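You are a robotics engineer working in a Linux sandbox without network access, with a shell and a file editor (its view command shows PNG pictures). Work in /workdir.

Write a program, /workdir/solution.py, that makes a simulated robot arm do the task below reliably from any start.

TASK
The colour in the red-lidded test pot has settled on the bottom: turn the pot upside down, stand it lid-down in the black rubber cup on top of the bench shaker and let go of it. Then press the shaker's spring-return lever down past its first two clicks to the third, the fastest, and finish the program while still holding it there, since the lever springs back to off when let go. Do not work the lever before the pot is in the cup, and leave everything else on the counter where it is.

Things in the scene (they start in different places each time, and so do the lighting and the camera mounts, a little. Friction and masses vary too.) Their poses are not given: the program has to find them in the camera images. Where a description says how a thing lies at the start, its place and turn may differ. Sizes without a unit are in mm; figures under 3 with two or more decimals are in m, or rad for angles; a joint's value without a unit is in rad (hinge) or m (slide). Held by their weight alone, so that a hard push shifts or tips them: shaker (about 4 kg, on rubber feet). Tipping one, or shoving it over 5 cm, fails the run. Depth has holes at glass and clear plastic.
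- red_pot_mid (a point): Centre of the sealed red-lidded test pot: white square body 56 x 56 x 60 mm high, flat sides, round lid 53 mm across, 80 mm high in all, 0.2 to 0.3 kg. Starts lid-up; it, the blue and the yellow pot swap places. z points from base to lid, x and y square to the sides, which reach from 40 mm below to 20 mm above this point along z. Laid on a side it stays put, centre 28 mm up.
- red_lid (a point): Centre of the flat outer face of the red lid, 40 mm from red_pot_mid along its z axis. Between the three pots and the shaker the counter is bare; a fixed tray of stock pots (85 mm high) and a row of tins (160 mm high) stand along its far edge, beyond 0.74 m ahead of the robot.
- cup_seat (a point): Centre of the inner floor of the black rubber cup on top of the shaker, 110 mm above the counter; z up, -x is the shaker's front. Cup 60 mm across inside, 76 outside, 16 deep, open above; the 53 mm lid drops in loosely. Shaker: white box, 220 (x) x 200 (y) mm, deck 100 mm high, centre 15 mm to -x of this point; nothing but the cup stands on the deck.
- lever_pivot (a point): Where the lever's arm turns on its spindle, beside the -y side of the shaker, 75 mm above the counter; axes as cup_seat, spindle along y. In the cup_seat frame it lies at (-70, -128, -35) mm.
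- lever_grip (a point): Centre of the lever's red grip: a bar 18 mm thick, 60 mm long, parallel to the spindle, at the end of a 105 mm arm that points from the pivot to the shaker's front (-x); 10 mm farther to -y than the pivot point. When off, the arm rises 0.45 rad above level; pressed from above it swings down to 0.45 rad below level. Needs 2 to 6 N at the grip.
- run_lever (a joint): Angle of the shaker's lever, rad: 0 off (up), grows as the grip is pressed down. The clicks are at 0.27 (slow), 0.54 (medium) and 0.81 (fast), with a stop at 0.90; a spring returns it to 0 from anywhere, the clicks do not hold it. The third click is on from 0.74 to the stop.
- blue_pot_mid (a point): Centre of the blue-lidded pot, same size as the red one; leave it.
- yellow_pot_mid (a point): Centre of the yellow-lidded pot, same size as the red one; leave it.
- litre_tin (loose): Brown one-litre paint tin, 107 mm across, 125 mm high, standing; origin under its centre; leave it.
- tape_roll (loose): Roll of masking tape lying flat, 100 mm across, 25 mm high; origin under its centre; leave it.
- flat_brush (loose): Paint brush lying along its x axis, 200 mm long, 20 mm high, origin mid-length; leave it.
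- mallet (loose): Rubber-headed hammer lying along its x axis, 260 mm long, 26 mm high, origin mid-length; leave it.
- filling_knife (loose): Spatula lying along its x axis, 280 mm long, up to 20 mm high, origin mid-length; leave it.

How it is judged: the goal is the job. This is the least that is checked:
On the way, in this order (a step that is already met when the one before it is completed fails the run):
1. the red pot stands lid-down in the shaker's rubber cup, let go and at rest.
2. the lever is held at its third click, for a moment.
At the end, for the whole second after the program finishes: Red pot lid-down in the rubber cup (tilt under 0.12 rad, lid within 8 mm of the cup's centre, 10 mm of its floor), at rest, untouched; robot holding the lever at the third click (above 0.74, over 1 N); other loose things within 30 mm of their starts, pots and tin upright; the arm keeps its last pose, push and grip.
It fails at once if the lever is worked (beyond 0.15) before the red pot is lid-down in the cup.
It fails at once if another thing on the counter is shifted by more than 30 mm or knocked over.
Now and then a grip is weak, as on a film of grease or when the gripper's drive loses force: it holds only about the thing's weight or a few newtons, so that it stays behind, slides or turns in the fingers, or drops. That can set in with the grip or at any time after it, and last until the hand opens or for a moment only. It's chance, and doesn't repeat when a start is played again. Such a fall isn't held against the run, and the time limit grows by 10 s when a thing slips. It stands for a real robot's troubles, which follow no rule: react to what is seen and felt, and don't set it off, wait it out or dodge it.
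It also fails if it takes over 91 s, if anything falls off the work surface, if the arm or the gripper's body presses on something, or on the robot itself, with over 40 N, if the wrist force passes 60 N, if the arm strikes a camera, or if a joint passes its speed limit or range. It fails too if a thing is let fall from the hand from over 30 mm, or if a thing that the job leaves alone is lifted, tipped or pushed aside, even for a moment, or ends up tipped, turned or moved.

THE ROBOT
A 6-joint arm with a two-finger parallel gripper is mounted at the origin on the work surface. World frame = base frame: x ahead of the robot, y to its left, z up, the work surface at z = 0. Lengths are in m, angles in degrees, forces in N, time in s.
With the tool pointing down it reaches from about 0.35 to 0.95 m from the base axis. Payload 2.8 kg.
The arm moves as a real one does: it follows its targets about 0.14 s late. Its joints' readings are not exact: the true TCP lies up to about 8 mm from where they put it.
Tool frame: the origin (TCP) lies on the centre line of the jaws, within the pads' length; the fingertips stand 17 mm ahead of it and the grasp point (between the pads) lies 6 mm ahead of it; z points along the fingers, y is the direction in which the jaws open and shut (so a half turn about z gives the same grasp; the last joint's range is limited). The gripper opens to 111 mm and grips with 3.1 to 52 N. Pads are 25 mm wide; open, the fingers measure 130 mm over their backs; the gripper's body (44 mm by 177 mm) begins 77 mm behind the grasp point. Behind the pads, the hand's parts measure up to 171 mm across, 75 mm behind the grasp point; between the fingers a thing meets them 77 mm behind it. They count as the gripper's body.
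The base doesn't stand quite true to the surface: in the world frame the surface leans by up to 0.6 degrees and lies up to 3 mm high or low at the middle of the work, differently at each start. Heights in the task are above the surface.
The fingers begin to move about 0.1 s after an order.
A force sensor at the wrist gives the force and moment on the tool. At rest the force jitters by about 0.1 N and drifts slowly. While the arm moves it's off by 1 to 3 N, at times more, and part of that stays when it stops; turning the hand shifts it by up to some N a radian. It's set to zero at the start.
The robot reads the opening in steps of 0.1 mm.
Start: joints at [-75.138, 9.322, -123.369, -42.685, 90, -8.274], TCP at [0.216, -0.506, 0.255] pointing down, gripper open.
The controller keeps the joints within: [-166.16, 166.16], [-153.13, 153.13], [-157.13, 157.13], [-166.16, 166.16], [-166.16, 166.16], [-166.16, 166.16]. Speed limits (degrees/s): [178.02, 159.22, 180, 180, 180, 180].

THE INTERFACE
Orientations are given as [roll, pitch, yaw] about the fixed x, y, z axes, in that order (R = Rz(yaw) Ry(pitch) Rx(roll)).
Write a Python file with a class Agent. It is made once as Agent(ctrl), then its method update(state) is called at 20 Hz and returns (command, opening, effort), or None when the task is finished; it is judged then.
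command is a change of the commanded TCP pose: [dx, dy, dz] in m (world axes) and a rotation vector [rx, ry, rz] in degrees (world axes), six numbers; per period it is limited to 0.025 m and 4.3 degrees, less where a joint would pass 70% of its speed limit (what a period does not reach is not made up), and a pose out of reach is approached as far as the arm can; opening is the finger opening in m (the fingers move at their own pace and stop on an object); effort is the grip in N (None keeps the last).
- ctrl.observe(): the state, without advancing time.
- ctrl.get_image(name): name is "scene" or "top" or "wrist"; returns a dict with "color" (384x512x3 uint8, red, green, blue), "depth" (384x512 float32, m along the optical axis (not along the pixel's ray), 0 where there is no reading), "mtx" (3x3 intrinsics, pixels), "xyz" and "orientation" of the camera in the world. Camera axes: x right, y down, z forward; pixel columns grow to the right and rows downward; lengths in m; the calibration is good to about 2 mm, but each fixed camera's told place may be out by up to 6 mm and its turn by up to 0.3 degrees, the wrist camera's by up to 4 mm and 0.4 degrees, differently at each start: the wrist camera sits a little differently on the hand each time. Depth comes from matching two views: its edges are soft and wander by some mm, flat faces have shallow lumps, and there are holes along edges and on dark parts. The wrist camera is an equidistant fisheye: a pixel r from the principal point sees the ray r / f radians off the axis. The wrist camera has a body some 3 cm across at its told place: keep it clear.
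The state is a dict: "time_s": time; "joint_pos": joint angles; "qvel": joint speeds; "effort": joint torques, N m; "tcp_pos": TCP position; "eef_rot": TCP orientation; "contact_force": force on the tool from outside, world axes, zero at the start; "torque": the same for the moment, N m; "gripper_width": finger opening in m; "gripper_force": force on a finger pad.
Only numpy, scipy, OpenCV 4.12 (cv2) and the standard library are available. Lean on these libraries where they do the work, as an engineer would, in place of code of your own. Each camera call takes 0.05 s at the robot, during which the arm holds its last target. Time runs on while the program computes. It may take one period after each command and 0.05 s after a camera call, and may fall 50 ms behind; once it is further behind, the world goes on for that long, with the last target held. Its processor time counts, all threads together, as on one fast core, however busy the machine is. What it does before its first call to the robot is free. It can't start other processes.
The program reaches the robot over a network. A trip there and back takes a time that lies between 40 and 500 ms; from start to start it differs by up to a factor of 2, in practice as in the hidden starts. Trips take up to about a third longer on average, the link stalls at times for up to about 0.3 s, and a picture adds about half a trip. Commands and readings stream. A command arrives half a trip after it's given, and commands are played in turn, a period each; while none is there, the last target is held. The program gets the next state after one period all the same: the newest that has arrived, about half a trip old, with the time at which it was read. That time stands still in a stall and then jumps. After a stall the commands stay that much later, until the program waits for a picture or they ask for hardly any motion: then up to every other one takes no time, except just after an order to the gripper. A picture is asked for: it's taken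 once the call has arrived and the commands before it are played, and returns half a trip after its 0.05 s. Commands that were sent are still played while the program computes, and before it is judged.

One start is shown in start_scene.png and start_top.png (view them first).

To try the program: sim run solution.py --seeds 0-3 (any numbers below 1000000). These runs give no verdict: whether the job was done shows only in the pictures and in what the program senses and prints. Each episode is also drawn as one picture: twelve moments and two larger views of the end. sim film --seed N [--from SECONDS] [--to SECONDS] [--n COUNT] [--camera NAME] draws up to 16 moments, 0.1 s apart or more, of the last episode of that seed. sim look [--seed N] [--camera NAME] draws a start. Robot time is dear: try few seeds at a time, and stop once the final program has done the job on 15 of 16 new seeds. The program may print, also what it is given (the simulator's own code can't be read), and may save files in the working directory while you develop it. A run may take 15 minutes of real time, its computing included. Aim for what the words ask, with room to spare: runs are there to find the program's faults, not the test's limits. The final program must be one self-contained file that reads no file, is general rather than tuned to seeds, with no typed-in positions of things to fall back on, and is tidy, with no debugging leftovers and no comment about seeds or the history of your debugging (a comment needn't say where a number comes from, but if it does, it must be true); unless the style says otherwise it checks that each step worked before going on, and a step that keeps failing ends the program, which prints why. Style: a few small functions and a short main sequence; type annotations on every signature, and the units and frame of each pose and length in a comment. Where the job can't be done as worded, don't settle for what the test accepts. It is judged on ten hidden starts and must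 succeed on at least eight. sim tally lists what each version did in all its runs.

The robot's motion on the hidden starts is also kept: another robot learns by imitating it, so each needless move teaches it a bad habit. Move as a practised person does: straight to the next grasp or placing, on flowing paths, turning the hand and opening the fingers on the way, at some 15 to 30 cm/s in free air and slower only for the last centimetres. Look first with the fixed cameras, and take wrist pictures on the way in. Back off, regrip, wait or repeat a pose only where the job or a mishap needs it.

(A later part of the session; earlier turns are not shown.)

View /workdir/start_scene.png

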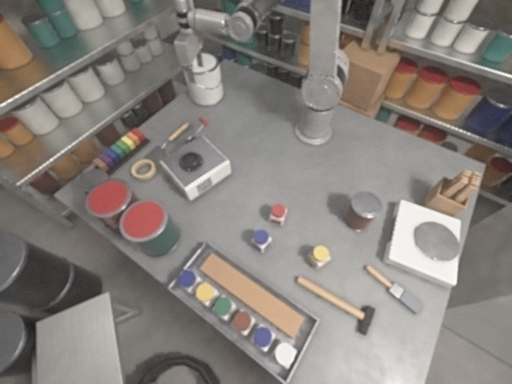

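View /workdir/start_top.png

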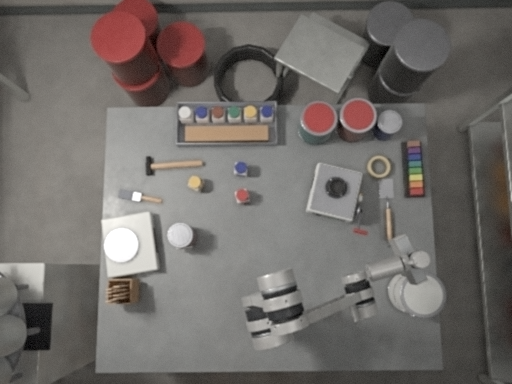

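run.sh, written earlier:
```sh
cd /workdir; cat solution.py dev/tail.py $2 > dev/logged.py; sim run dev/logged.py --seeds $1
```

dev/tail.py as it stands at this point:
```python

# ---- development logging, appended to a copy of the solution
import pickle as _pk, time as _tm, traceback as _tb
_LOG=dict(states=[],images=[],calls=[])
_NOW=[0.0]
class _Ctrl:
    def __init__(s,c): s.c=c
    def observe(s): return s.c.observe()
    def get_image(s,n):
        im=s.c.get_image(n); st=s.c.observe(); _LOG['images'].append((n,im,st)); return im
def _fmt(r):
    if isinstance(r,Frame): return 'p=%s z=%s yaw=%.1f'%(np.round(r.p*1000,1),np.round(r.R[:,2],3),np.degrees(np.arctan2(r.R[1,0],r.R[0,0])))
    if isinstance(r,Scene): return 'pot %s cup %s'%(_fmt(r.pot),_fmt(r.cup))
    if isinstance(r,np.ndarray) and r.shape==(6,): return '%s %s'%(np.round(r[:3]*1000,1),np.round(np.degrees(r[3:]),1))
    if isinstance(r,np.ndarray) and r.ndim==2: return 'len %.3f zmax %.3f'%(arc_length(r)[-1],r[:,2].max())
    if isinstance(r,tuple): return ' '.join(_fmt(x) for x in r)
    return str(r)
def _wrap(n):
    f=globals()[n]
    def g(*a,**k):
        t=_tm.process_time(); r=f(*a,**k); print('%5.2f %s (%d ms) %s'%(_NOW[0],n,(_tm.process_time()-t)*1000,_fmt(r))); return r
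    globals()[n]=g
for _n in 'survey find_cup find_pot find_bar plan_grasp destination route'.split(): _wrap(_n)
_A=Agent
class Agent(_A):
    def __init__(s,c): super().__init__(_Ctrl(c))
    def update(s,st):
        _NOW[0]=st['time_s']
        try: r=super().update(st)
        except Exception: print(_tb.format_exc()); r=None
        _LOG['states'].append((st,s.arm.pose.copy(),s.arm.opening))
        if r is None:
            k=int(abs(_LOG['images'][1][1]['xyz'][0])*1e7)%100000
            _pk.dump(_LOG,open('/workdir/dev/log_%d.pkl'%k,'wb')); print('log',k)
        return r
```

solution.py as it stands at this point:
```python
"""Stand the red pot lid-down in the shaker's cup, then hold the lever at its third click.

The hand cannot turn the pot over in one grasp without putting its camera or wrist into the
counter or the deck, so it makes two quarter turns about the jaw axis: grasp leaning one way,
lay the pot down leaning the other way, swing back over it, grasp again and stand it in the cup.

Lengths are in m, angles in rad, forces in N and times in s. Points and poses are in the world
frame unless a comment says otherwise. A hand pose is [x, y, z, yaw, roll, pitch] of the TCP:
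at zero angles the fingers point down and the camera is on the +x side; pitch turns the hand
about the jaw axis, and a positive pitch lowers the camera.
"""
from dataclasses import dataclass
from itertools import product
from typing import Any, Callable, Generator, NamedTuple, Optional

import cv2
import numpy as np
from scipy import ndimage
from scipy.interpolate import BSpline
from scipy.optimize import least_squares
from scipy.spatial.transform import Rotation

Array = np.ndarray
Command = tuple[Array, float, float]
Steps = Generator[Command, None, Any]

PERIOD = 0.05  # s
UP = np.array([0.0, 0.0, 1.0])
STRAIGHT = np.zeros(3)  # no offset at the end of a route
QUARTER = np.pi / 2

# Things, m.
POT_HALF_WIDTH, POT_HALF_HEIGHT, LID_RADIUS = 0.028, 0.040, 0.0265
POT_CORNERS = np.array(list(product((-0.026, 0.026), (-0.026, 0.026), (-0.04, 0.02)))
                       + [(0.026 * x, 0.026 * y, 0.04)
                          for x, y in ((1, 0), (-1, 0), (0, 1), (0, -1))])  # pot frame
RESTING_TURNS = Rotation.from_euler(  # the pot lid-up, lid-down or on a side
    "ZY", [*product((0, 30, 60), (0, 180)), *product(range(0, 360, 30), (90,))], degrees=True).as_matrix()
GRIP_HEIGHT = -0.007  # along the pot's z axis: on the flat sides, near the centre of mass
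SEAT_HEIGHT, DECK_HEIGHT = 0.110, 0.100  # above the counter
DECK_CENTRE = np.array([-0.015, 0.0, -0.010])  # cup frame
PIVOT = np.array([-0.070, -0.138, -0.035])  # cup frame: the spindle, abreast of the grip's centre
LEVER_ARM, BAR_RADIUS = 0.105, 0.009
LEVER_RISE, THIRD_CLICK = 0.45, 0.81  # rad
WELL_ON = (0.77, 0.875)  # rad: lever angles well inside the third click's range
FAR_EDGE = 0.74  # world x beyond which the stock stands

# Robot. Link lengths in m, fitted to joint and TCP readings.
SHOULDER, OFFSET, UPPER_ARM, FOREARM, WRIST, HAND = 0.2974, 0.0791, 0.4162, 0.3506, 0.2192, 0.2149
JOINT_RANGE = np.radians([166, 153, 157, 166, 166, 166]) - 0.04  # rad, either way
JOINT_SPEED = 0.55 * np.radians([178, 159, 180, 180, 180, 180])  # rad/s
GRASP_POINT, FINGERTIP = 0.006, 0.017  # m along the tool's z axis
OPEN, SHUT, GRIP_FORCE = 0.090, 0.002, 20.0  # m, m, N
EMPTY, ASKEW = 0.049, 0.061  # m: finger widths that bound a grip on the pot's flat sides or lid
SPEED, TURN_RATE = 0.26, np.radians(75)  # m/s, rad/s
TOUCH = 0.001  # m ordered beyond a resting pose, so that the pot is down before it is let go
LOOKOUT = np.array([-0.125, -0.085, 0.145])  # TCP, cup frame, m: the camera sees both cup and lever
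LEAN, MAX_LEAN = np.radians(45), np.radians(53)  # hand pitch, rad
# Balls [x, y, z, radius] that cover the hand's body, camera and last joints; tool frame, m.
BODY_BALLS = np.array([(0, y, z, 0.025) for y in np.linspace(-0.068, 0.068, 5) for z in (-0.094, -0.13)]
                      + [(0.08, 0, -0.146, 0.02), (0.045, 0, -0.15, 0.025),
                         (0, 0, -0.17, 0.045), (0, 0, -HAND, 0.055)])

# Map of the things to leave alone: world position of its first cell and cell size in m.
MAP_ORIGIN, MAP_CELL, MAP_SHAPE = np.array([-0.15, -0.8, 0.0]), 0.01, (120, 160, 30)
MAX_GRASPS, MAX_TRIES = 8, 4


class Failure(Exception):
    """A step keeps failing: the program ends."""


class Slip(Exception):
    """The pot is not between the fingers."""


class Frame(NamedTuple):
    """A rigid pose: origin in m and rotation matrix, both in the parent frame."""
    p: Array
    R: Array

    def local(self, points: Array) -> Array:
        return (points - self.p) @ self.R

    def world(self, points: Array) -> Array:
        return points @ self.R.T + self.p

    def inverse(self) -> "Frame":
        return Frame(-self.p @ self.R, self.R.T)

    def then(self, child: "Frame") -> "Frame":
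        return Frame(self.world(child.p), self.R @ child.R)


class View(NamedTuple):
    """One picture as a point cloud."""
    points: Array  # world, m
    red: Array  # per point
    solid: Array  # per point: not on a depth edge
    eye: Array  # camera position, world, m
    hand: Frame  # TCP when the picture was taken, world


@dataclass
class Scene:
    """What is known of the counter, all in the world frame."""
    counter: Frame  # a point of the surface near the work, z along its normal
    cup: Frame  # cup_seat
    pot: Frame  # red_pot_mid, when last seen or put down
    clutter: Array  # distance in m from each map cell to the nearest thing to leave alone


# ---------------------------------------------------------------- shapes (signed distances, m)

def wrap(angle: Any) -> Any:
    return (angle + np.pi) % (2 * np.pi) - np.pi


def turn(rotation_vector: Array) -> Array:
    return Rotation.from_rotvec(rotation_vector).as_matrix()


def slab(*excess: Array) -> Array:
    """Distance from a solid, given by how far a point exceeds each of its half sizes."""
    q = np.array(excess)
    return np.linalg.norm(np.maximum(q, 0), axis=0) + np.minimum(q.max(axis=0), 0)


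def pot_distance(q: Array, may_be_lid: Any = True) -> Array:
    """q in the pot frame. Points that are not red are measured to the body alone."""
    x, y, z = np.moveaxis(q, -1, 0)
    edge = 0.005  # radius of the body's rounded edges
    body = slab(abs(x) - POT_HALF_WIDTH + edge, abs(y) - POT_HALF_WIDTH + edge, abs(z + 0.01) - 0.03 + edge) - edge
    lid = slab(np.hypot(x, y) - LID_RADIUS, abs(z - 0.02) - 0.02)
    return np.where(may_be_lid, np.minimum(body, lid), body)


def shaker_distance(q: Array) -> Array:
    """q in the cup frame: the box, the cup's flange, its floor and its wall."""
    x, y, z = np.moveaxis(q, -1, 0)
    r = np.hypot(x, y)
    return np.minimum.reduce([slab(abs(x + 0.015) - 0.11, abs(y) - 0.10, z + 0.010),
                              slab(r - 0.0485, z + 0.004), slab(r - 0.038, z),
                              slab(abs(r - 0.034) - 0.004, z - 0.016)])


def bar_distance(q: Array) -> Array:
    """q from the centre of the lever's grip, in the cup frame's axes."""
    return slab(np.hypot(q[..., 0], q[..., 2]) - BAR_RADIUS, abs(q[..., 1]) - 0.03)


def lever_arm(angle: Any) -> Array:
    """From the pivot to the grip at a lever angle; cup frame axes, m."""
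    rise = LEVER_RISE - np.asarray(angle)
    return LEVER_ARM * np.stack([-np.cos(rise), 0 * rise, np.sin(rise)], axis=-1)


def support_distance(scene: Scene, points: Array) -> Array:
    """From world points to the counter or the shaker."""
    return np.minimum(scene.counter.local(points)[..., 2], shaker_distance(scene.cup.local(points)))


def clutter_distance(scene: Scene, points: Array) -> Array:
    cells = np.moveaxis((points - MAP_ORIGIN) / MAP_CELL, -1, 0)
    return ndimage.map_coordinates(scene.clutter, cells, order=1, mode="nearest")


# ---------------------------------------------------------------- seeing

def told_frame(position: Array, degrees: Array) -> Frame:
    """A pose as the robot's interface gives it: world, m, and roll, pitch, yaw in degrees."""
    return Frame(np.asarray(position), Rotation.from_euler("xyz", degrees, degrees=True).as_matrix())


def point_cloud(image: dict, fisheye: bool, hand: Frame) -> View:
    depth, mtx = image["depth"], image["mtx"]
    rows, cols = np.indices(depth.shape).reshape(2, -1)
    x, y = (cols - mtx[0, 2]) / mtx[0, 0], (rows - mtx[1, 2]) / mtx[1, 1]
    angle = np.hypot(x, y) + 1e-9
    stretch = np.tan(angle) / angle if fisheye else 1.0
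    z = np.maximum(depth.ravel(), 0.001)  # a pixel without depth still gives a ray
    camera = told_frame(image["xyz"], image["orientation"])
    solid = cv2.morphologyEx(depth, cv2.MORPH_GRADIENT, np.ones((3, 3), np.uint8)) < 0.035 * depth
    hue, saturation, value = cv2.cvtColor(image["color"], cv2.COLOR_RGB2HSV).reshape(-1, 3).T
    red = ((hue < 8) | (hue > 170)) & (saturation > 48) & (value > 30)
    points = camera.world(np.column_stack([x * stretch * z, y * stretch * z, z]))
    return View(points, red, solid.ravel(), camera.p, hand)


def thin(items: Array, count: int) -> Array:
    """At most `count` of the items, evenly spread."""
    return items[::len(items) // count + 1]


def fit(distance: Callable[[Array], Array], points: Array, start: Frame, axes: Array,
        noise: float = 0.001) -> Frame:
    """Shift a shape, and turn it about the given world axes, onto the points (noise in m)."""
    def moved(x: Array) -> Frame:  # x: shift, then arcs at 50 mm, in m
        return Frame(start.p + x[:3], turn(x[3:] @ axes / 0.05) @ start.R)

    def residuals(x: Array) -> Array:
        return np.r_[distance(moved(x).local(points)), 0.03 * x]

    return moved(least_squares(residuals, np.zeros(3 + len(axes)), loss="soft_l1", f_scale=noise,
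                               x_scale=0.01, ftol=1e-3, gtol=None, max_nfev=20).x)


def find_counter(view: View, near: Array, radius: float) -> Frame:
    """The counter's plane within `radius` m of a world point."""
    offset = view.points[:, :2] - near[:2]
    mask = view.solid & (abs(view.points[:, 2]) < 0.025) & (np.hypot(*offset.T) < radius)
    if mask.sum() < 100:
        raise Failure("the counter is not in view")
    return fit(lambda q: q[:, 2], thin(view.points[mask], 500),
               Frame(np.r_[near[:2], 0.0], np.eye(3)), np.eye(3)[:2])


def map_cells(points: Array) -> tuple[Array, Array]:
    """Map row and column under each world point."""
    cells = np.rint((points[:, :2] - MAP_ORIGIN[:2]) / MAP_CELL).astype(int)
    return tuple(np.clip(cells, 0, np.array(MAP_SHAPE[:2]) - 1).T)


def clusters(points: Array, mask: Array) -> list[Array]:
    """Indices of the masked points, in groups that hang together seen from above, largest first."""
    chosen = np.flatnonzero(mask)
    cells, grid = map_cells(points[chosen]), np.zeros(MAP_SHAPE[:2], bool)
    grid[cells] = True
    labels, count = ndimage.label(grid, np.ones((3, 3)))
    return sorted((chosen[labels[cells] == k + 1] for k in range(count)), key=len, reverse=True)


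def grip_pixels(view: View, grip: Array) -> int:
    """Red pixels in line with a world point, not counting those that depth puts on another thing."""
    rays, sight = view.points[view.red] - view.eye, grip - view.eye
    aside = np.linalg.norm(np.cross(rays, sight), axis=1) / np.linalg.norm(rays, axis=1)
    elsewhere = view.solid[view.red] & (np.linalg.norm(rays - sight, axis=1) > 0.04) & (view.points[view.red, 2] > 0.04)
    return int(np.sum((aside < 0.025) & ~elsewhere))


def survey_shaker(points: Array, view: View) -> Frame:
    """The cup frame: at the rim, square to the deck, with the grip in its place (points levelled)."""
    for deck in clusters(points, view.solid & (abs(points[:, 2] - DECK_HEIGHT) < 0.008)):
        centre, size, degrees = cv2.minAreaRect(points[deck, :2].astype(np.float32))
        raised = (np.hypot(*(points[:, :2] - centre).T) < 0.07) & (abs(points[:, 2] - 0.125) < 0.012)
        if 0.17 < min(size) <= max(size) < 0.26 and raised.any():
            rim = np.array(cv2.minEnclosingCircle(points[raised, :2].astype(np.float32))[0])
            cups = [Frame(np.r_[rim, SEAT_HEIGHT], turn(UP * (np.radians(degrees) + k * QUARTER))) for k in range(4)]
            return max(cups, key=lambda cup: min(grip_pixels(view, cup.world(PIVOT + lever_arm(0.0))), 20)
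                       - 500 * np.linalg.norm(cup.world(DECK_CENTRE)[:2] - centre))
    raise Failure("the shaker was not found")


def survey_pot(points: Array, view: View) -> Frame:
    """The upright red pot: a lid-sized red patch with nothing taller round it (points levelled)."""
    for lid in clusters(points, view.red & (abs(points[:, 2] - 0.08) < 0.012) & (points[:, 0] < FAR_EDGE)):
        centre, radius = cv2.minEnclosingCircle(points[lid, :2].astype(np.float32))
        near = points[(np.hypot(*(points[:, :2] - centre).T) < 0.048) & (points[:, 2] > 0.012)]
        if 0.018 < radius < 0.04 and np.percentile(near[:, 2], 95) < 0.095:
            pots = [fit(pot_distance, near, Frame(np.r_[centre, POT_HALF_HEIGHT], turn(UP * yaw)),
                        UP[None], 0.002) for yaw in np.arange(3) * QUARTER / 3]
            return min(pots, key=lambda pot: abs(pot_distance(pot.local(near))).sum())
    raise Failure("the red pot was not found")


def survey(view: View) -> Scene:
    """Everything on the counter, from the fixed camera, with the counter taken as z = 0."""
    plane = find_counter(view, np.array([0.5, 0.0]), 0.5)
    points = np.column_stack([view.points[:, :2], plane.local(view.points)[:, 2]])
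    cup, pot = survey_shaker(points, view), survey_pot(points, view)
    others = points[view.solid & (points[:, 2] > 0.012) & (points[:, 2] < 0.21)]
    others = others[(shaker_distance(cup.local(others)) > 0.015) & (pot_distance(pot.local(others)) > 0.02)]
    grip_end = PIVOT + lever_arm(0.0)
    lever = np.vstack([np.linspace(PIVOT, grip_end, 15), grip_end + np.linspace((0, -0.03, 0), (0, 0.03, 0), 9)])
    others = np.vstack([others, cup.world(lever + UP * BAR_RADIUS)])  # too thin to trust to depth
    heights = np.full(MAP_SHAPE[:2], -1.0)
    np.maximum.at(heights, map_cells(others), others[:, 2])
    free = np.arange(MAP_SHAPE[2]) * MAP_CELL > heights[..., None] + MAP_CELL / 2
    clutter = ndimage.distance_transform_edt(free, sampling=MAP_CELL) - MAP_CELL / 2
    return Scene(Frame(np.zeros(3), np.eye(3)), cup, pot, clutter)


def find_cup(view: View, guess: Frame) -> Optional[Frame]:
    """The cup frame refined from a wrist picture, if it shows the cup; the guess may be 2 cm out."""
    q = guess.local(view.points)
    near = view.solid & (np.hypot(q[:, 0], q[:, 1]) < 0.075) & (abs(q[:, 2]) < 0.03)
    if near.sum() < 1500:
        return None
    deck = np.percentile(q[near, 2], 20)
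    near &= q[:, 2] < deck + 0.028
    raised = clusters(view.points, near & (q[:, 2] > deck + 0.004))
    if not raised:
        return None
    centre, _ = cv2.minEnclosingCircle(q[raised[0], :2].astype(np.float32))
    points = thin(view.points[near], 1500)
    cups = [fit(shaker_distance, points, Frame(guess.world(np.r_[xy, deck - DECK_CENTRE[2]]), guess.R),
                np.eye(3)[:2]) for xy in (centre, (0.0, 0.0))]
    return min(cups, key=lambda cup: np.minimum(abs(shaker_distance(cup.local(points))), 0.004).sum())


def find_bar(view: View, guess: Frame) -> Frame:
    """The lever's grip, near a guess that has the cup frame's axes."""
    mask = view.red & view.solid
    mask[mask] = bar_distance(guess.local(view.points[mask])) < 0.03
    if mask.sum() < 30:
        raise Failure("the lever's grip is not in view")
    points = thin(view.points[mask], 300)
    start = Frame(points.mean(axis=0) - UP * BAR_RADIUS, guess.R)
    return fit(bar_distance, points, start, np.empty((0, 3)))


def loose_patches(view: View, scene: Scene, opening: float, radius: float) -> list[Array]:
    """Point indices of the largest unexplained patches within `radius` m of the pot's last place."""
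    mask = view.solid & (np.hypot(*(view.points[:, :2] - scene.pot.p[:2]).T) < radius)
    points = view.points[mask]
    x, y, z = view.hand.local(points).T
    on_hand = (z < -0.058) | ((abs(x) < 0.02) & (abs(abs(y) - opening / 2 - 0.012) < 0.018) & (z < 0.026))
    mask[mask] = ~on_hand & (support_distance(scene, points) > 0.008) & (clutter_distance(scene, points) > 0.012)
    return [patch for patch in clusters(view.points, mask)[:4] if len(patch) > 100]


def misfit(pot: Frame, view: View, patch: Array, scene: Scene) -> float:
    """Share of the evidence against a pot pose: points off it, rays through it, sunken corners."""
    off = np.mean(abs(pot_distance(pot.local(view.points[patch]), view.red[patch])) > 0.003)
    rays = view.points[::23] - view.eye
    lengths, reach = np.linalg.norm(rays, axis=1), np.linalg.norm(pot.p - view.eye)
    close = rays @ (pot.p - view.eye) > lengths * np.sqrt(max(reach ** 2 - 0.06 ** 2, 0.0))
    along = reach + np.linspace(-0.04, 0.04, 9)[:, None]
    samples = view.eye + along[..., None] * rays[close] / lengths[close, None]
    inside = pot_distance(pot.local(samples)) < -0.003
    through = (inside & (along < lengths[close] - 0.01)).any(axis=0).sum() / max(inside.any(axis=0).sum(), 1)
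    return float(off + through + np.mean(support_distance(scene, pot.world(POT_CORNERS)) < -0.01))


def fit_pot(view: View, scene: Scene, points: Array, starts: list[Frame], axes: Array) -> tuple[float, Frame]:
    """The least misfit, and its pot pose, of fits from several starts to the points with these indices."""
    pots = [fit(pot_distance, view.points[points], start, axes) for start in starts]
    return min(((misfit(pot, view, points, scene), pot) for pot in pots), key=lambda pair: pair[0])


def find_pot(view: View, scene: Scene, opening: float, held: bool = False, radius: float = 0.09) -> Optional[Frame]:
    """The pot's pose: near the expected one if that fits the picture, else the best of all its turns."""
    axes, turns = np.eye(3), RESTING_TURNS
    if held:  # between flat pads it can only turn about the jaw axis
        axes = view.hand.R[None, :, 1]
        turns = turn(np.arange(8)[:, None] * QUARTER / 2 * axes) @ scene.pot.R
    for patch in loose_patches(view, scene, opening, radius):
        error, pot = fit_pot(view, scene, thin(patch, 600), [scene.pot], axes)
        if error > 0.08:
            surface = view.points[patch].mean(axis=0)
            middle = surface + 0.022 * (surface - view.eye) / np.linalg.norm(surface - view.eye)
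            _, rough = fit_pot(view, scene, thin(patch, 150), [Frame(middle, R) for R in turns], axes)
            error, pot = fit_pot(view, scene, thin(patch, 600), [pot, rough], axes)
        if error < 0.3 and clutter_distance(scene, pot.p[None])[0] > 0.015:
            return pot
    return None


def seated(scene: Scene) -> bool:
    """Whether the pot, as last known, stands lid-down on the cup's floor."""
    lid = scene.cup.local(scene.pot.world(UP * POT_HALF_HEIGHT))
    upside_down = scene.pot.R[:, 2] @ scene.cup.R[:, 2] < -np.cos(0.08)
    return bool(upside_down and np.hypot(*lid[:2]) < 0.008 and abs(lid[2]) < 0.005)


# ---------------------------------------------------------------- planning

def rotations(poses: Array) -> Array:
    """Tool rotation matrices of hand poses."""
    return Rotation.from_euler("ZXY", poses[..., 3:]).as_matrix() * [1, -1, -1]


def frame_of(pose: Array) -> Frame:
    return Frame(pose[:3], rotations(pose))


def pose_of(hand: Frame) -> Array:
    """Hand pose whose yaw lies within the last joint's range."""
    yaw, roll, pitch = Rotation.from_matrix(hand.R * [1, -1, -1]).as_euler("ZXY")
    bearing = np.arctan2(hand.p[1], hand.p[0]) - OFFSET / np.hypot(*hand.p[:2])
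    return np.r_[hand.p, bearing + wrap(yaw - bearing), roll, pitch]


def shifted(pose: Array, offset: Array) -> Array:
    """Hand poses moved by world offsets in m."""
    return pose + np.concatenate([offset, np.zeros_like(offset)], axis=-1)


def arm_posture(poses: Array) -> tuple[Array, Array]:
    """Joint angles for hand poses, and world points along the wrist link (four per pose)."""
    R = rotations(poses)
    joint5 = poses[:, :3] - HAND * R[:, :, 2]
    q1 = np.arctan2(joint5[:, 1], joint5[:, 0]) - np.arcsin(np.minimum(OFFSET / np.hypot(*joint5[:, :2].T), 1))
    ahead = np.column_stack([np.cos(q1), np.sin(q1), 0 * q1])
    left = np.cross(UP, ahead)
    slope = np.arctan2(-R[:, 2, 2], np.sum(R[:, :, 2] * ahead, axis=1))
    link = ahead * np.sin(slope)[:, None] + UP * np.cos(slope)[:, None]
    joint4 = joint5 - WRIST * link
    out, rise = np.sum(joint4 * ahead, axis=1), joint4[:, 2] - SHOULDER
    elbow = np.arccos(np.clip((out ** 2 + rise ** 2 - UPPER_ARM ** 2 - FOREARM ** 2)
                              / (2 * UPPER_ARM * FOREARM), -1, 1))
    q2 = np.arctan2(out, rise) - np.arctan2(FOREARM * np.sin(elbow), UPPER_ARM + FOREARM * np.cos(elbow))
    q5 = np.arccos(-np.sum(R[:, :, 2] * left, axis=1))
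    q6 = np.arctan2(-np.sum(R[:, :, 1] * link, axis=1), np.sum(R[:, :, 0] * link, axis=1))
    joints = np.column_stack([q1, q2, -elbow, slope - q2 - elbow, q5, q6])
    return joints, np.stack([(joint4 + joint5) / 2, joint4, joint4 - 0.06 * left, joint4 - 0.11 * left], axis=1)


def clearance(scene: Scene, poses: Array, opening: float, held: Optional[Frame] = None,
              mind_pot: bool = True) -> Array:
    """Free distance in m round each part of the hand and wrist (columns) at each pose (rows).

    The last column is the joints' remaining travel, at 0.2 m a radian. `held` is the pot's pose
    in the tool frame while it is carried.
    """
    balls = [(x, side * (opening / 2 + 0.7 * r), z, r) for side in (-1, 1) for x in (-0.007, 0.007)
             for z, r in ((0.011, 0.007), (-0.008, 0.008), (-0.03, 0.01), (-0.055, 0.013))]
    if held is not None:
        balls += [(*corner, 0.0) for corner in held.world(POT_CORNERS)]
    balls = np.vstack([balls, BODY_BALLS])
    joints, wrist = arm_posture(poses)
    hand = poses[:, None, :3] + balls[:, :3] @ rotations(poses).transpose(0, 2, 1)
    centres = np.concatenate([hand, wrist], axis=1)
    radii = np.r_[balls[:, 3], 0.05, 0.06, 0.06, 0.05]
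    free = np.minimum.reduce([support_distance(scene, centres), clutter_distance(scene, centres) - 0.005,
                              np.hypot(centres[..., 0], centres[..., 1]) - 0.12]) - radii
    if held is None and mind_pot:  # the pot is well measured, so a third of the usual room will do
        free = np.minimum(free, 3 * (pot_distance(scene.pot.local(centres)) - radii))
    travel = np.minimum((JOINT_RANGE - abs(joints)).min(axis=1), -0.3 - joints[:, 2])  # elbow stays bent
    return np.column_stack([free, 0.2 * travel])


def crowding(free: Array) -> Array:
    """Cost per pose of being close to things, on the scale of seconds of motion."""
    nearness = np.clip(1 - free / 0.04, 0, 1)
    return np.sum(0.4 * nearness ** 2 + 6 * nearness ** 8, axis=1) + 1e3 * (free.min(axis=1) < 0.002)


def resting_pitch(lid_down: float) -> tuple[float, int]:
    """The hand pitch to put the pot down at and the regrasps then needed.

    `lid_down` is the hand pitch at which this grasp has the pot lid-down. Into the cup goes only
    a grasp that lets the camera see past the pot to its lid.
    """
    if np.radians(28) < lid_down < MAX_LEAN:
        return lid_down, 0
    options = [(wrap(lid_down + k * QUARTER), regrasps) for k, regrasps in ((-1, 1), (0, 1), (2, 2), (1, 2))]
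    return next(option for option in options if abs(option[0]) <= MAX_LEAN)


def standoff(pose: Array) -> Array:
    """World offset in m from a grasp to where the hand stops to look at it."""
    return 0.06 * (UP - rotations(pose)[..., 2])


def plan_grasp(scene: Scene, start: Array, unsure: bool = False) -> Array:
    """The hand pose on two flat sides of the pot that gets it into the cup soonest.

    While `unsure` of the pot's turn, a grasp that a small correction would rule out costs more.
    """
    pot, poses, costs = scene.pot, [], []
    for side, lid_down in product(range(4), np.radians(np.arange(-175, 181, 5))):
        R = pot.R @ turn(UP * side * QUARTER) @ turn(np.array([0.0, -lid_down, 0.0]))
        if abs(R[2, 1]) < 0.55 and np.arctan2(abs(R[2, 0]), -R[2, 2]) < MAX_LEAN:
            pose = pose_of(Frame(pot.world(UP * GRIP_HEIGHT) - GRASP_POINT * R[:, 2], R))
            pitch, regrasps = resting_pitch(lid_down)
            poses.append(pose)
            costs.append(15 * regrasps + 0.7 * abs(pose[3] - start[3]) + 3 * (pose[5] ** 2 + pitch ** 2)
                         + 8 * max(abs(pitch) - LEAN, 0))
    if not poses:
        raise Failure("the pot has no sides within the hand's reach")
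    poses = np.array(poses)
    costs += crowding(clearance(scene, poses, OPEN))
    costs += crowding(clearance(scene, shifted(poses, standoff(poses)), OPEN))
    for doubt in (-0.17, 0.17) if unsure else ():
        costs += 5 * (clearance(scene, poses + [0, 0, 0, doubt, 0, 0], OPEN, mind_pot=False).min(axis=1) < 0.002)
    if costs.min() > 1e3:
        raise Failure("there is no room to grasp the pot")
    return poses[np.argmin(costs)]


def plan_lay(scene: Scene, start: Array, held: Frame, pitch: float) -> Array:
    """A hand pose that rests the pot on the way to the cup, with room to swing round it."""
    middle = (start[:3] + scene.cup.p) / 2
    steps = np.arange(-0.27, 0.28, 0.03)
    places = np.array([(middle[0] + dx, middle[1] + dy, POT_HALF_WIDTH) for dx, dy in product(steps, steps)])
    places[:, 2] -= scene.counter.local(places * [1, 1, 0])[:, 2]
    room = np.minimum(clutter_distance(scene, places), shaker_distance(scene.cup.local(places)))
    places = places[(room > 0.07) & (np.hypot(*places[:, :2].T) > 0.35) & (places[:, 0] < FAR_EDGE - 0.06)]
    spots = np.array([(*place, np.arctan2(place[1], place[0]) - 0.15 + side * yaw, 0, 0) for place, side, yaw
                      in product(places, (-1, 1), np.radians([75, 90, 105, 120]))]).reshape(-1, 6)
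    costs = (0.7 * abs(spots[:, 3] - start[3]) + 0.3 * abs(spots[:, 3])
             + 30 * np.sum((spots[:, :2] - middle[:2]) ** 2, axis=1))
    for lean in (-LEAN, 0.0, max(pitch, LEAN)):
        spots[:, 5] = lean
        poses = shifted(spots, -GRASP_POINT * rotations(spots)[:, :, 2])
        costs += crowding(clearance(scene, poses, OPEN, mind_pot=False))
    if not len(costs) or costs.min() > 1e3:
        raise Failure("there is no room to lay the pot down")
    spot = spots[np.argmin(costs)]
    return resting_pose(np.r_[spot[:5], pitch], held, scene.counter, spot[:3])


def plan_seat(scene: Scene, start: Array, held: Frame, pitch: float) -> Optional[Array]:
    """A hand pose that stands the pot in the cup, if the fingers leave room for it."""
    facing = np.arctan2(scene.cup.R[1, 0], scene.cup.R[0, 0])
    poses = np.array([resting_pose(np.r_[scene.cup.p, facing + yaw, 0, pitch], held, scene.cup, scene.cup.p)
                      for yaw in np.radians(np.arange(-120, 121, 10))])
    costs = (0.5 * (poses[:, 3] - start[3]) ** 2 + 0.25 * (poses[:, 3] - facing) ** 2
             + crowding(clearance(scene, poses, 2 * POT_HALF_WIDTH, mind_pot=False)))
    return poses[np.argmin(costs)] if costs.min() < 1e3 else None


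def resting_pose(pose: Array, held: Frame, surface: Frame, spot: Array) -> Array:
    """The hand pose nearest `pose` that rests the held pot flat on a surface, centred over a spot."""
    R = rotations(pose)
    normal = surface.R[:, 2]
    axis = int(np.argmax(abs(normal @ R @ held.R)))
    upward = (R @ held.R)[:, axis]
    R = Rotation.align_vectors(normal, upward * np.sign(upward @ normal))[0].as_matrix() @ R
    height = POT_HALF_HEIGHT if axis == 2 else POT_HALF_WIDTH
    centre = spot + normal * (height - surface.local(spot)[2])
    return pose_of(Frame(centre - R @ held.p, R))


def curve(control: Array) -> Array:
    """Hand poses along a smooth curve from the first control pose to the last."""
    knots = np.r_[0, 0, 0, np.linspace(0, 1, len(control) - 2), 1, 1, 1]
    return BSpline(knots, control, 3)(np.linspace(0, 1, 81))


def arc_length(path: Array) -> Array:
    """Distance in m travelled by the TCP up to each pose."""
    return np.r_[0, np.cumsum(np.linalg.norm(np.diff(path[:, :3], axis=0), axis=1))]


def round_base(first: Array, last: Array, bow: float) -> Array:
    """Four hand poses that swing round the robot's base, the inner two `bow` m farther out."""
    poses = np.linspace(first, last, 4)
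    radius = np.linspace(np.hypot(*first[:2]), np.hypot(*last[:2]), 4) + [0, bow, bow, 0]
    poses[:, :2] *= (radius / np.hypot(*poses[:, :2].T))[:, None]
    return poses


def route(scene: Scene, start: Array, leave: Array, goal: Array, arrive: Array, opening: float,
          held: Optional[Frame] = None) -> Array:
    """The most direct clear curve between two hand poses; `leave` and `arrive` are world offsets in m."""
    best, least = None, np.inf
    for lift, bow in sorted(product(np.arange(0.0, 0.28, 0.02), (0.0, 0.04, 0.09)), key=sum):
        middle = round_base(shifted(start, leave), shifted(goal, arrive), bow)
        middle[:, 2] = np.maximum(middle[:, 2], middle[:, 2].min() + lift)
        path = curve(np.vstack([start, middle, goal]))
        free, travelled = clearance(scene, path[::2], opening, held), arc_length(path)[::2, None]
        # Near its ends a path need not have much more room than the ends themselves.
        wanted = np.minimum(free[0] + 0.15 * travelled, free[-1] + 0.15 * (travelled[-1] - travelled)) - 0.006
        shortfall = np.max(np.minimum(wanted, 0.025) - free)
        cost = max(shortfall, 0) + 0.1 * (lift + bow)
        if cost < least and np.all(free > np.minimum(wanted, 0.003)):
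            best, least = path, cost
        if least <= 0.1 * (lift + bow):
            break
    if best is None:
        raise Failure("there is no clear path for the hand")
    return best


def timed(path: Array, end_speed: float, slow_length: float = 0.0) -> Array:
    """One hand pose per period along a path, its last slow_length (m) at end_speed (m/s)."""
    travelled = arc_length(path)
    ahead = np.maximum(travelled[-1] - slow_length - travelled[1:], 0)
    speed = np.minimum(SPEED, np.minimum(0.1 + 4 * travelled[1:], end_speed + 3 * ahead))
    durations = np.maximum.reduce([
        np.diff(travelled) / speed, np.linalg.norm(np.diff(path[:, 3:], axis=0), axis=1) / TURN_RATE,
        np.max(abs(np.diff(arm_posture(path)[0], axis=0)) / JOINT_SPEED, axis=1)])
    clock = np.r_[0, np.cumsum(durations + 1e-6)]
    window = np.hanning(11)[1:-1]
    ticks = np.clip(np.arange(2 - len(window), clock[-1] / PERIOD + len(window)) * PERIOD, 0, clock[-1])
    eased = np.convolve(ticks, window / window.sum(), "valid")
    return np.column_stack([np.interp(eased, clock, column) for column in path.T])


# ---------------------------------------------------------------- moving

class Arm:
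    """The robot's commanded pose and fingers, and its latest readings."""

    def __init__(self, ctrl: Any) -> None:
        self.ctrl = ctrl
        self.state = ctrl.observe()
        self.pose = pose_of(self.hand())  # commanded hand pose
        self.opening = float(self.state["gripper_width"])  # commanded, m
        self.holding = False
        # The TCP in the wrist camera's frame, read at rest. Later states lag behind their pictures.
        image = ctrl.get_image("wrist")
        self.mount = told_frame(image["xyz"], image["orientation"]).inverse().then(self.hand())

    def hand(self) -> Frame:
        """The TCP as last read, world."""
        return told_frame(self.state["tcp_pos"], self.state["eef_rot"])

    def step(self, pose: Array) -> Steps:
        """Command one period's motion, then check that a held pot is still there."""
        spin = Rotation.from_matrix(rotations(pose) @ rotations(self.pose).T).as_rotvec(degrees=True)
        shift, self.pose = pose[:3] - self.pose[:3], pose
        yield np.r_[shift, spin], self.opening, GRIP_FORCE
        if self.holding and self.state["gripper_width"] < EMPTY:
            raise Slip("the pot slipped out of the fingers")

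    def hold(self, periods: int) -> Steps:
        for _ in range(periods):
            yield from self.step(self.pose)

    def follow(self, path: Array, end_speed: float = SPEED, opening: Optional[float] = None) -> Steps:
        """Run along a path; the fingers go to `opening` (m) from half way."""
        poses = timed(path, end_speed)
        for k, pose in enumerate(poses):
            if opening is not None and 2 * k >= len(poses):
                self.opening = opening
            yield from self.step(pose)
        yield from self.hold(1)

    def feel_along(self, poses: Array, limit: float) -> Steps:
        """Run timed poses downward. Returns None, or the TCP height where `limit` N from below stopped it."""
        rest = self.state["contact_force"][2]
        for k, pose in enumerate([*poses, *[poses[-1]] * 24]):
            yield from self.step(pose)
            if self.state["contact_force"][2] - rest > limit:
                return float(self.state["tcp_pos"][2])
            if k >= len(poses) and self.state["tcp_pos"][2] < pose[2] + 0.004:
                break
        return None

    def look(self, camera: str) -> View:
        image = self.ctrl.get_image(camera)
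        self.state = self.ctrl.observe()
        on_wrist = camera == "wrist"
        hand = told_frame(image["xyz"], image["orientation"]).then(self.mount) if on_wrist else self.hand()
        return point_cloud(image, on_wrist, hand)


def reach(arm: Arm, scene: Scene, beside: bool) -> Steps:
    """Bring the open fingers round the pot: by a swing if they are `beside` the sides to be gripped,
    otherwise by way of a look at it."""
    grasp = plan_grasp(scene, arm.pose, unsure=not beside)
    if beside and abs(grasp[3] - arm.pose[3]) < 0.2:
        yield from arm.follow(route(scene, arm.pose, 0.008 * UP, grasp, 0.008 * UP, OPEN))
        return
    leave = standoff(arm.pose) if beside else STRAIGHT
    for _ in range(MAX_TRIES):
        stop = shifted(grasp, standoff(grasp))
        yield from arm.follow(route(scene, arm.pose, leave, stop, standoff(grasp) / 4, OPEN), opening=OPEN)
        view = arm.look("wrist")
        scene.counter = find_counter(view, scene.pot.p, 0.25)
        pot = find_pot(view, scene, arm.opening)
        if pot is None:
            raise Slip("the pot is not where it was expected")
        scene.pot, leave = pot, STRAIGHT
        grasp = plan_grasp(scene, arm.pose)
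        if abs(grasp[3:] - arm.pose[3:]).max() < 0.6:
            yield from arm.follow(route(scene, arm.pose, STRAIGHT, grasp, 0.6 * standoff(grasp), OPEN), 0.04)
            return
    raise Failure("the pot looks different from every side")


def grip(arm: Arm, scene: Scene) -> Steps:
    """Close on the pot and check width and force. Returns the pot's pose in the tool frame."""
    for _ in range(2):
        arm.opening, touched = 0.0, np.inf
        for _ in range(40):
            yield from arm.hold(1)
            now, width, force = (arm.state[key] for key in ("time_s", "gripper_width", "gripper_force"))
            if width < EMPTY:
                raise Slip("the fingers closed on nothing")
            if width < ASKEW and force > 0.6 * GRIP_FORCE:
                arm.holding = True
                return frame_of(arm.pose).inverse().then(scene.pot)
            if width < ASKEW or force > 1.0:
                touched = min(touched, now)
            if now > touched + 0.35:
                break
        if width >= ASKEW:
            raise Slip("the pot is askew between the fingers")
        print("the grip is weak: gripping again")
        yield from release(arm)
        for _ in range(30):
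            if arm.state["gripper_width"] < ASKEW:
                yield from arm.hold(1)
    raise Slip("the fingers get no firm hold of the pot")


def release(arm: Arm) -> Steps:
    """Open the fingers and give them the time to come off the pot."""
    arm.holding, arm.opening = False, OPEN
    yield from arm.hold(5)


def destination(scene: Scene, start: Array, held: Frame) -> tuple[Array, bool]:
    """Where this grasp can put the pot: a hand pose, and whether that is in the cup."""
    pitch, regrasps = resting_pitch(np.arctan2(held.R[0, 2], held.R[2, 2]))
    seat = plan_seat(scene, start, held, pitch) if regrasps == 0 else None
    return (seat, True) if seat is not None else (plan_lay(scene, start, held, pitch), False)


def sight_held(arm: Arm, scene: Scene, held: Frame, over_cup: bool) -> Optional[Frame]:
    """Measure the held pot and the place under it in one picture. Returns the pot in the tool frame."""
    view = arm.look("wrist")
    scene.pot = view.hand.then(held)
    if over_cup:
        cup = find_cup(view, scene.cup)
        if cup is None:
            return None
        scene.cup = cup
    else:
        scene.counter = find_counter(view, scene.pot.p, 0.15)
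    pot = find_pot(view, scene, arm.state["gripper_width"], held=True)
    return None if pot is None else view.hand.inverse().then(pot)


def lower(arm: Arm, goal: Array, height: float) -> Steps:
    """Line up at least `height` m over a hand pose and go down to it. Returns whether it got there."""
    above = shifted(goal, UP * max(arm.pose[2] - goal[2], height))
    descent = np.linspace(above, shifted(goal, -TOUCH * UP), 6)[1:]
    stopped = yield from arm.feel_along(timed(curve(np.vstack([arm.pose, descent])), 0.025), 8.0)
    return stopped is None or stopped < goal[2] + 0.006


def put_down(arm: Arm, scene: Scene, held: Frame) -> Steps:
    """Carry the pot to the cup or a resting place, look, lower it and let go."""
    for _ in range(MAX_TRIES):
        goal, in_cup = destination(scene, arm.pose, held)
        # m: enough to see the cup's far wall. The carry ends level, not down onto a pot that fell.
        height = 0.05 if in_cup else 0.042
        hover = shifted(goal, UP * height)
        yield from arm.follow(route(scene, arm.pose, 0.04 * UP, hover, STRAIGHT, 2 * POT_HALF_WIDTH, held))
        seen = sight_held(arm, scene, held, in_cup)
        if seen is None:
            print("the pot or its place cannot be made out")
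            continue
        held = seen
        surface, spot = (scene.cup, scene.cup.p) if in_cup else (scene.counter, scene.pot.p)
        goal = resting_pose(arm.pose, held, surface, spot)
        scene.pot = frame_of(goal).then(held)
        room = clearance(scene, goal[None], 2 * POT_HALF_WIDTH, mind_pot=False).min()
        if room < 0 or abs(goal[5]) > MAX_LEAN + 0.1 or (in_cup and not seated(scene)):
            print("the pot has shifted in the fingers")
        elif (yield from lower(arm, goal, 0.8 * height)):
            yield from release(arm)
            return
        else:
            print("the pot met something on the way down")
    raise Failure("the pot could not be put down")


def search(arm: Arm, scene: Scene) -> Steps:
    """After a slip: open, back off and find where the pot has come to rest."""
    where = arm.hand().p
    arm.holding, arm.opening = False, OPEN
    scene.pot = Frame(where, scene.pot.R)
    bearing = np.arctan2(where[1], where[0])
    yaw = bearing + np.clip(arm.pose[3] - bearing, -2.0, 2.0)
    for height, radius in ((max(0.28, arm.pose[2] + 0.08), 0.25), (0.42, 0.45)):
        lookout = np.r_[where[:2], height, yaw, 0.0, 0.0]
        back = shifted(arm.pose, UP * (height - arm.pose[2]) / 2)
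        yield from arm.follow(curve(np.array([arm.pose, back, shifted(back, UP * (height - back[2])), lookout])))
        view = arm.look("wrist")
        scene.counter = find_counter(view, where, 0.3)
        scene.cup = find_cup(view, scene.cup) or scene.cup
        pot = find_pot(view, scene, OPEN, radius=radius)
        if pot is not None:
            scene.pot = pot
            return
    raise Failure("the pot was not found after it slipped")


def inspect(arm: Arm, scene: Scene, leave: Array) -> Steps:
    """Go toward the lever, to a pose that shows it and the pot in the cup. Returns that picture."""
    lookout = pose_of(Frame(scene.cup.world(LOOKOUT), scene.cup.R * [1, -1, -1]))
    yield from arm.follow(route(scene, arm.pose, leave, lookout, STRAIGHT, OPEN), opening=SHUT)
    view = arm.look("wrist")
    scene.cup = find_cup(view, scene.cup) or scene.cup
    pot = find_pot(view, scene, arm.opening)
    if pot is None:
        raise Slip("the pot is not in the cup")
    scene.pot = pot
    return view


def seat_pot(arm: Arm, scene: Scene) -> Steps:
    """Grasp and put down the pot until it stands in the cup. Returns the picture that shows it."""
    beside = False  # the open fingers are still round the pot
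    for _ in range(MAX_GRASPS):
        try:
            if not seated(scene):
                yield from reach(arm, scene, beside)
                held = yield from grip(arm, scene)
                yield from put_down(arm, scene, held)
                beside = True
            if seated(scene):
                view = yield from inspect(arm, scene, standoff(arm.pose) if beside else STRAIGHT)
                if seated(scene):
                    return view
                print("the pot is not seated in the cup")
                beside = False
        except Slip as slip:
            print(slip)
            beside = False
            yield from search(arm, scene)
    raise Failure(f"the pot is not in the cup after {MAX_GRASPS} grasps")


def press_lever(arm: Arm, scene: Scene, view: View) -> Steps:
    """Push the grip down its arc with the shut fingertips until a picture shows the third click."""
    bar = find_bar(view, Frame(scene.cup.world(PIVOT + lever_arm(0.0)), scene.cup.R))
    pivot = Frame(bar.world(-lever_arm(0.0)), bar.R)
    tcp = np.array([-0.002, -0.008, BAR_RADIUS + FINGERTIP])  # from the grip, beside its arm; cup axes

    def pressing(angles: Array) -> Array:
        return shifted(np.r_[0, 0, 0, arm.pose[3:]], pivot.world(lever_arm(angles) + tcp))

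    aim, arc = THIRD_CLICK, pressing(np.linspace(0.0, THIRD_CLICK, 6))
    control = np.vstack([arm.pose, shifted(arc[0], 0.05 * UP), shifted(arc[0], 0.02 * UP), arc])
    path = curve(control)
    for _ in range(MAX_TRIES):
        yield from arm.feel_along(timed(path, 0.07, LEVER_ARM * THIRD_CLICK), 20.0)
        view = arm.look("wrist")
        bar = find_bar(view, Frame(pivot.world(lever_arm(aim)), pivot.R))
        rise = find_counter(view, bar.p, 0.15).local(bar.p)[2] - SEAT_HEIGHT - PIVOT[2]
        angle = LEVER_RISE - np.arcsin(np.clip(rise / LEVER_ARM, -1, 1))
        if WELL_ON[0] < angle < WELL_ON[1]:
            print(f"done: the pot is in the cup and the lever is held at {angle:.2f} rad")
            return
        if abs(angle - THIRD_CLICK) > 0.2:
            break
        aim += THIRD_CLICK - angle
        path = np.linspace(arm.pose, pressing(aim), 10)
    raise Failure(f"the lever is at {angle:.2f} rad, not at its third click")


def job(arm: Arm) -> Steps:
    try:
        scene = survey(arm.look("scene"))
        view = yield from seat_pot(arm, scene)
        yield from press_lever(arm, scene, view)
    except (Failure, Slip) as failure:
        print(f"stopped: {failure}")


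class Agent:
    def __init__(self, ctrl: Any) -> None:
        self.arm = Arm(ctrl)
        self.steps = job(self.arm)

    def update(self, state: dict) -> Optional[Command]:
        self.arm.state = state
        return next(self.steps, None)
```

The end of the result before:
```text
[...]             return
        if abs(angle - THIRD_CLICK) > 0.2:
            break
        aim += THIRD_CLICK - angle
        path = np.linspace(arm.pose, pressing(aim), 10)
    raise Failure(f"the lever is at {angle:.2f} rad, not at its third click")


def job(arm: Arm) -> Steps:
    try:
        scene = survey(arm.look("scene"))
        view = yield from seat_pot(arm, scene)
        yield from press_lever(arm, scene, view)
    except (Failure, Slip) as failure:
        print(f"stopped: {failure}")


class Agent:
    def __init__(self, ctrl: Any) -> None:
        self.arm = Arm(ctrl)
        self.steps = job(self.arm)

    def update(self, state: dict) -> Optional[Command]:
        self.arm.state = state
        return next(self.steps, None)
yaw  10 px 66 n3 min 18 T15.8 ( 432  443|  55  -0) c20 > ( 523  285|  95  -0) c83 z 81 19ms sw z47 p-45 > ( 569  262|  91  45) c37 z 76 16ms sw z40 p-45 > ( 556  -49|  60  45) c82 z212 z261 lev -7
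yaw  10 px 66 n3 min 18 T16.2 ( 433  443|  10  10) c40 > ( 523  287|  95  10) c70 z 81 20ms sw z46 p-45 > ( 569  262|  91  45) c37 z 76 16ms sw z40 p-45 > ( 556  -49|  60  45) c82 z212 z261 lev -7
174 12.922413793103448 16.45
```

```bash
cd /workdir && python3 - <<'E'
s=open('solution.py').read()
def rep(a,b):
    global s
    assert s.count(a)==1,(s.count(a),a); s=s.replace(a,b)
rep('''The hand cannot turn the pot over in one grasp without putting its camera or wrist into the
counter or the deck, so it makes two quarter turns about the jaw axis: grasp leaning one way,
lay the pot down leaning the other way, swing back over it, grasp again and stand it in the cup.''',
'''A half turn in one grasp would need a level hand, with its wrist or camera at the counter or the
deck. So the pot gets two quarter turns about the jaw axis: grasp it leaning one way, lay it down
leaning the other way, swing back over it, grasp again and stand it in the cup.''')
rep("on the flat sides, near the centre of mass","on the flat sides, near the body's middle")
rep('''    lengths, reach = np.linalg.norm(rays, axis=1), np.linalg.norm(pot.p - view.eye)
    close = rays @ (pot.p - view.eye) > lengths * np.sqrt(max(reach ** 2 - 0.06 ** 2, 0.0))
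    along = reach +''','''    lengths, to_pot = np.linalg.norm(rays, axis=1), np.linalg.norm(pot.p - view.eye)
    close = rays @ (pot.p - view.eye) > lengths * np.sqrt(max(to_pot ** 2 - 0.06 ** 2, 0.0))
    along = to_pot +''')
rep("LEVER_ARM * THIRD_CLICK), 20.0)","LEVER_ARM * THIRD_CLICK), 30.0)")
rep('''    aim, arc = THIRD_CLICK, pressing(np.linspace(0.0, THIRD_CLICK, 6))
    control = np.vstack([arm.pose, shifted(arc[0], 0.05 * UP), shifted(arc[0], 0.02 * UP), arc])
    path = curve(control)
''','''    aim, arc = THIRD_CLICK, pressing(np.linspace(0.0, THIRD_CLICK, 6))
    path = curve(np.vstack([arm.pose, shifted(arc[0], 0.05 * UP), shifted(arc[0], 0.02 * UP), arc]))
''')
rep("from the grip, beside its arm; cup axes","m from the grip, beside its arm; cup axes")
rep('''    def pressing(angles: Array) -> Array:
''','''    def pressing(angles: Array) -> Array:  # hand poses for lever angles
''')
rep('''def wrap(angle: Any) -> Any:
''','''def wrap(angle: Any) -> Any:
    """Angles brought within half a turn of zero."""
''')
rep('''def turn(rotation_vector: Array) -> Array:
''','''def turn(rotation_vector: Array) -> Array:
    """Rotation matrices of rotation vectors in rad."""
''')
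rep('''def clutter_distance(scene: Scene, points: Array) -> Array:
''','''def clutter_distance(scene: Scene, points: Array) -> Array:
    """From world points to the nearest thing to leave alone."""
''')
rep('''fisheye: bool, hand: Frame) -> View:
''','''fisheye: bool, hand: Frame) -> View:
    """A camera's picture as world points; `hand` is the TCP at that moment, world."""
''')
rep('''def frame_of(pose: Array) -> Frame:
''','''def frame_of(pose: Array) -> Frame:
    """The TCP frame, world, of a hand pose."""
''')
rep('"""Hand pose whose yaw lies within the last joint\'s range."""','"""The hand pose of a TCP frame (world), its yaw within half a turn of the arm\'s bearing."""')
rep('''    def local(self, points: Array) -> Array:
''','''    def local(self, points: Array) -> Array:  # from the parent frame into this one
''')
rep('''    def world(self, points: Array) -> Array:
''','''    def world(self, points: Array) -> Array:  # from this frame into the parent
''')
rep('''    def then(self, child: "Frame") -> "Frame":
''','''    def then(self, child: "Frame") -> "Frame":  # a pose in this frame, as seen from the parent
''')
rep('''    def hold(self, periods: int) -> Steps:
''','''    def hold(self, periods: int) -> Steps:
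        """Keep the commanded pose."""
''')
rep('''    def look(self, camera: str) -> View:
''','''    def look(self, camera: str) -> View:
        """Take a picture with the named camera."""
''')
rep('''    """Bring the open fingers round the pot: by a swing if they are `beside` the sides to be gripped,
    otherwise by way of a look at it."""''','''    """Bring the open fingers round the pot: by a swing if already `beside` it, else by way of a look."""''')
rep('''def job(arm: Arm) -> Steps:
''','''def job(arm: Arm) -> Steps:
    """The main sequence."""
''')
rep('''        # m: enough to see the cup's far wall. The carry ends level, not down onto a pot that fell.
        height = 0.05 if in_cup else 0.042
''','''        height = 0.05 if in_cup else 0.042  # m: shows the cup's far wall, or all but clears a fallen pot
''')
rep('''    elsewhere = view.solid[view.red] & (np.linalg.norm(rays - sight, axis=1) > 0.04) & (view.points[view.red, 2] > 0.04)
''','''    elsewhere = (view.solid & (view.points[:, 2] > 0.04))[view.red] & (np.linalg.norm(rays - sight, axis=1) > 0.04)
''')
rep('"""Carry the pot to the cup or a resting place, look, lower it and let go."""','"""Carry the pot (`held`: tool frame) to the cup or a resting place, look, lower it and let go."""')
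open('solution.py','w').write(s)
E
awk 'length>120' solution.py; sed -i 's/ plan_grasp destination route/ plan_grasp destination/' dev/tail.py
echo "2 33 drop" > dev/faults.txt; bash dev/run.sh 1 dev/fault.py; echo "2 39 drop" > dev/faults.txt; bash dev/run.sh 2 dev/fault.py
```

```text
seed 1: ran (28.14 s, 0.48 s of it while the program computed)
  peaks (forces smoothed over 0.04 s; joint_speed as a share of its limit): {'wrist_N': 12.32, 'joint_speed': 0.55}
  printed:
    FAULT ['2', '33', 'drop']
     0.17 survey (78 ms) pot p=[511.4 -14.   38.8] z=[0. 0. 1.] yaw=88.1 cup p=[ 538.2 -261.5  110. ] z=[0. 0. 1.] yaw=15.0
     0.17 plan_grasp (11 ms) [511.5 -10.2  36.4] [-91.9   0.  -40. ]
     3.56 find_pot (11 ms) p=[510.4 -11.5  36.8] z=[0.021 0.006 1.   ] yaw=89.7
     3.56 plan_grasp (11 ms) [510.4  -6.9  33.6] [-90.3  -1.2 -50.4]
     5.86 destination (25 ms) [494.5  49.   29.5] [-93.3  -0.7  39.6] False
     7.68 find_pot (15 ms) p=[498.   43.   70.9] z=[-0.057 -0.998  0.023] yaw=72.5
     9.28 plan_grasp (8 ms) [495.5  54.1  30.4] [-93.3  -1.2 -45.1]
    11.53 destination (4 ms) [ 540.6 -265.   161.2] [-55.   0.  45.] True
    13.13 fault on [ 0.541 -0.176  0.196 -1.153 -0.006  0.331]
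    13.93 find_cup (27 ms) p=[ 534.5 -257.   107.6] z=[ 0.023 -0.006  1.   ] yaw=15.0
    13.93 find_pot (55 ms) p=[ 559.3 -180.9  137. ] z=[-0.022  0.024 -0.999] yaw=-55.0
    the pot slipped out of the fingers
    15.69 find_cup (19 ms) p=[ 533.6 -256.6  105.6] z=[ 0.019 -0.004  1.   ] yaw=15.0
    15.69 find_pot (150 ms) p=[ 558.3 -180.5  135.2] z=[-0.034  0.001 -0.999] yaw=-159.3
    15.69 plan_grasp (12 ms) [ 559.8 -183.4  147.3] [-69.3  -1.8  30.8]
    17.22 find_pot (8 ms) p=[ 559.9 -180.9  136.2] z=[-0.029  0.003 -1.   ] yaw=-158.4
    17.22 plan_grasp (11 ms) [ 561.3 -183.7  148.3] [-68.4  -1.5  30.8]
    19.48 destination (2 ms) [ 536.7 -258.9  157.8] [-45.   -0.6  30.9] True
    20.48 find_cup (22 ms) p=[ 533.2 -257.   107. ] z=[ 0.021 -0.002  1.   ] yaw=15.0
    20.48 find_pot (15 ms) p=[ 539.  -246.2  194.3] z=[-0.018  0.005 -1.   ] yaw=-135.4
    23.81 find_cup (15 ms) p=[ 531.4 -255.6  105.3] z=[ 0.022 -0.006  1.   ] yaw=15.0
    23.81 find_pot (12 ms) p=[ 530.4 -256.4  145.2] z=[-0.019 -0.001 -1.   ] yaw=-134.6
    23.81 find_bar (3 ms) p=[ 406.5 -430.8  117.7] z=[ 0.022 -0.006  1.   ] yaw=15.0
    26.52 find_bar (3 ms) p=[ 404.7 -432.1   34.7] z=[ 0.022 -0.006  1.   ] yaw=15.0
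    done: the pot is in the cup and the lever is held at 0.83 rad
    log 24410
seed 1 drawn, picture: /workdir/pics/film_33_1.png
1 run
seed 2: ran (21.0 s, 0.94 s of it while the program computed)
  peaks (forces smoothed over 0.04 s; joint_speed as a share of its limit): {'wrist_N': 9.94, 'joint_speed': 0.55}
  printed:
    FAULT ['2', '39', 'drop']
     0.27 survey (74 ms) pot p=[647.5  36.5  36.4] z=[0. 0. 1.] yaw=41.2 cup p=[ 566.3 -306.5  110. ] z=[0. 0. 1.] yaw=-33.6
     0.27 plan_grasp (16 ms) [650.7  39.3  33.6] [-138.8    0.   -45. ]
     4.26 find_pot (15 ms) p=[649.1  29.2  33.9] z=[0.006 0.01  1.   ] yaw=45.7
     4.26 plan_grasp (8 ms) [652.1  32.2  31.1] [-1.343e+02  1.000e-01 -4.560e+01]
     6.78 destination (24 ms) [580.9  15.1  26.5] [-127.3   -0.2   44.8] False
     8.60 find_pot (15 ms) p=[579.1  13.2  61.9] z=[-0.61  -0.792  0.027] yaw=30.6
    10.40 plan_grasp (7 ms) [584.6  20.1  30.2] [-127.3   -1.2  -45.1]
    12.75 destination (2 ms) [ 566.  -310.7  161.2] [-93.6   0.   45. ] True
    14.65 fault on [ 5.710e-01 -2.880e-01  2.070e-01 -1.675e+00 -1.000e-03  6.730e-01]
    15.10 find_cup (31 ms) p=[ 568.9 -306.4  104. ] z=[ 0.019 -0.011  1.   ] yaw=-33.6
    15.10 find_pot (63 ms) p=[ 575.6 -330.8  148. ] z=[ 0.058  0.997 -0.046] yaw=-97.8
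    the pot has shifted in the fingers
    15.10 destination (15 ms) [429.   -3.6  18.7] [-107.9   -1.1  -42.9] False
    the pot slipped out of the fingers
    16.94 find_cup (15 ms) p=[ 568.5 -307.4  101.2] z=[ 0.013 -0.008  1.   ] yaw=-33.6
    16.94 find_pot (344 ms) None
    18.90 find_cup (15 ms) p=[ 568.6 -308.   100.4] z=[ 0.015 -0.006  1.   ] yaw=-33.6
    18.90 find_pot (170 ms) p=[ 442.6 -400.7   20. ] z=[-0.934  0.356  0.023] yaw=85.3
    stopped: there is no room to grasp the pot
    log 84221
seed 2 drawn, picture: /workdir/pics/film_34_2.png
1 run
```

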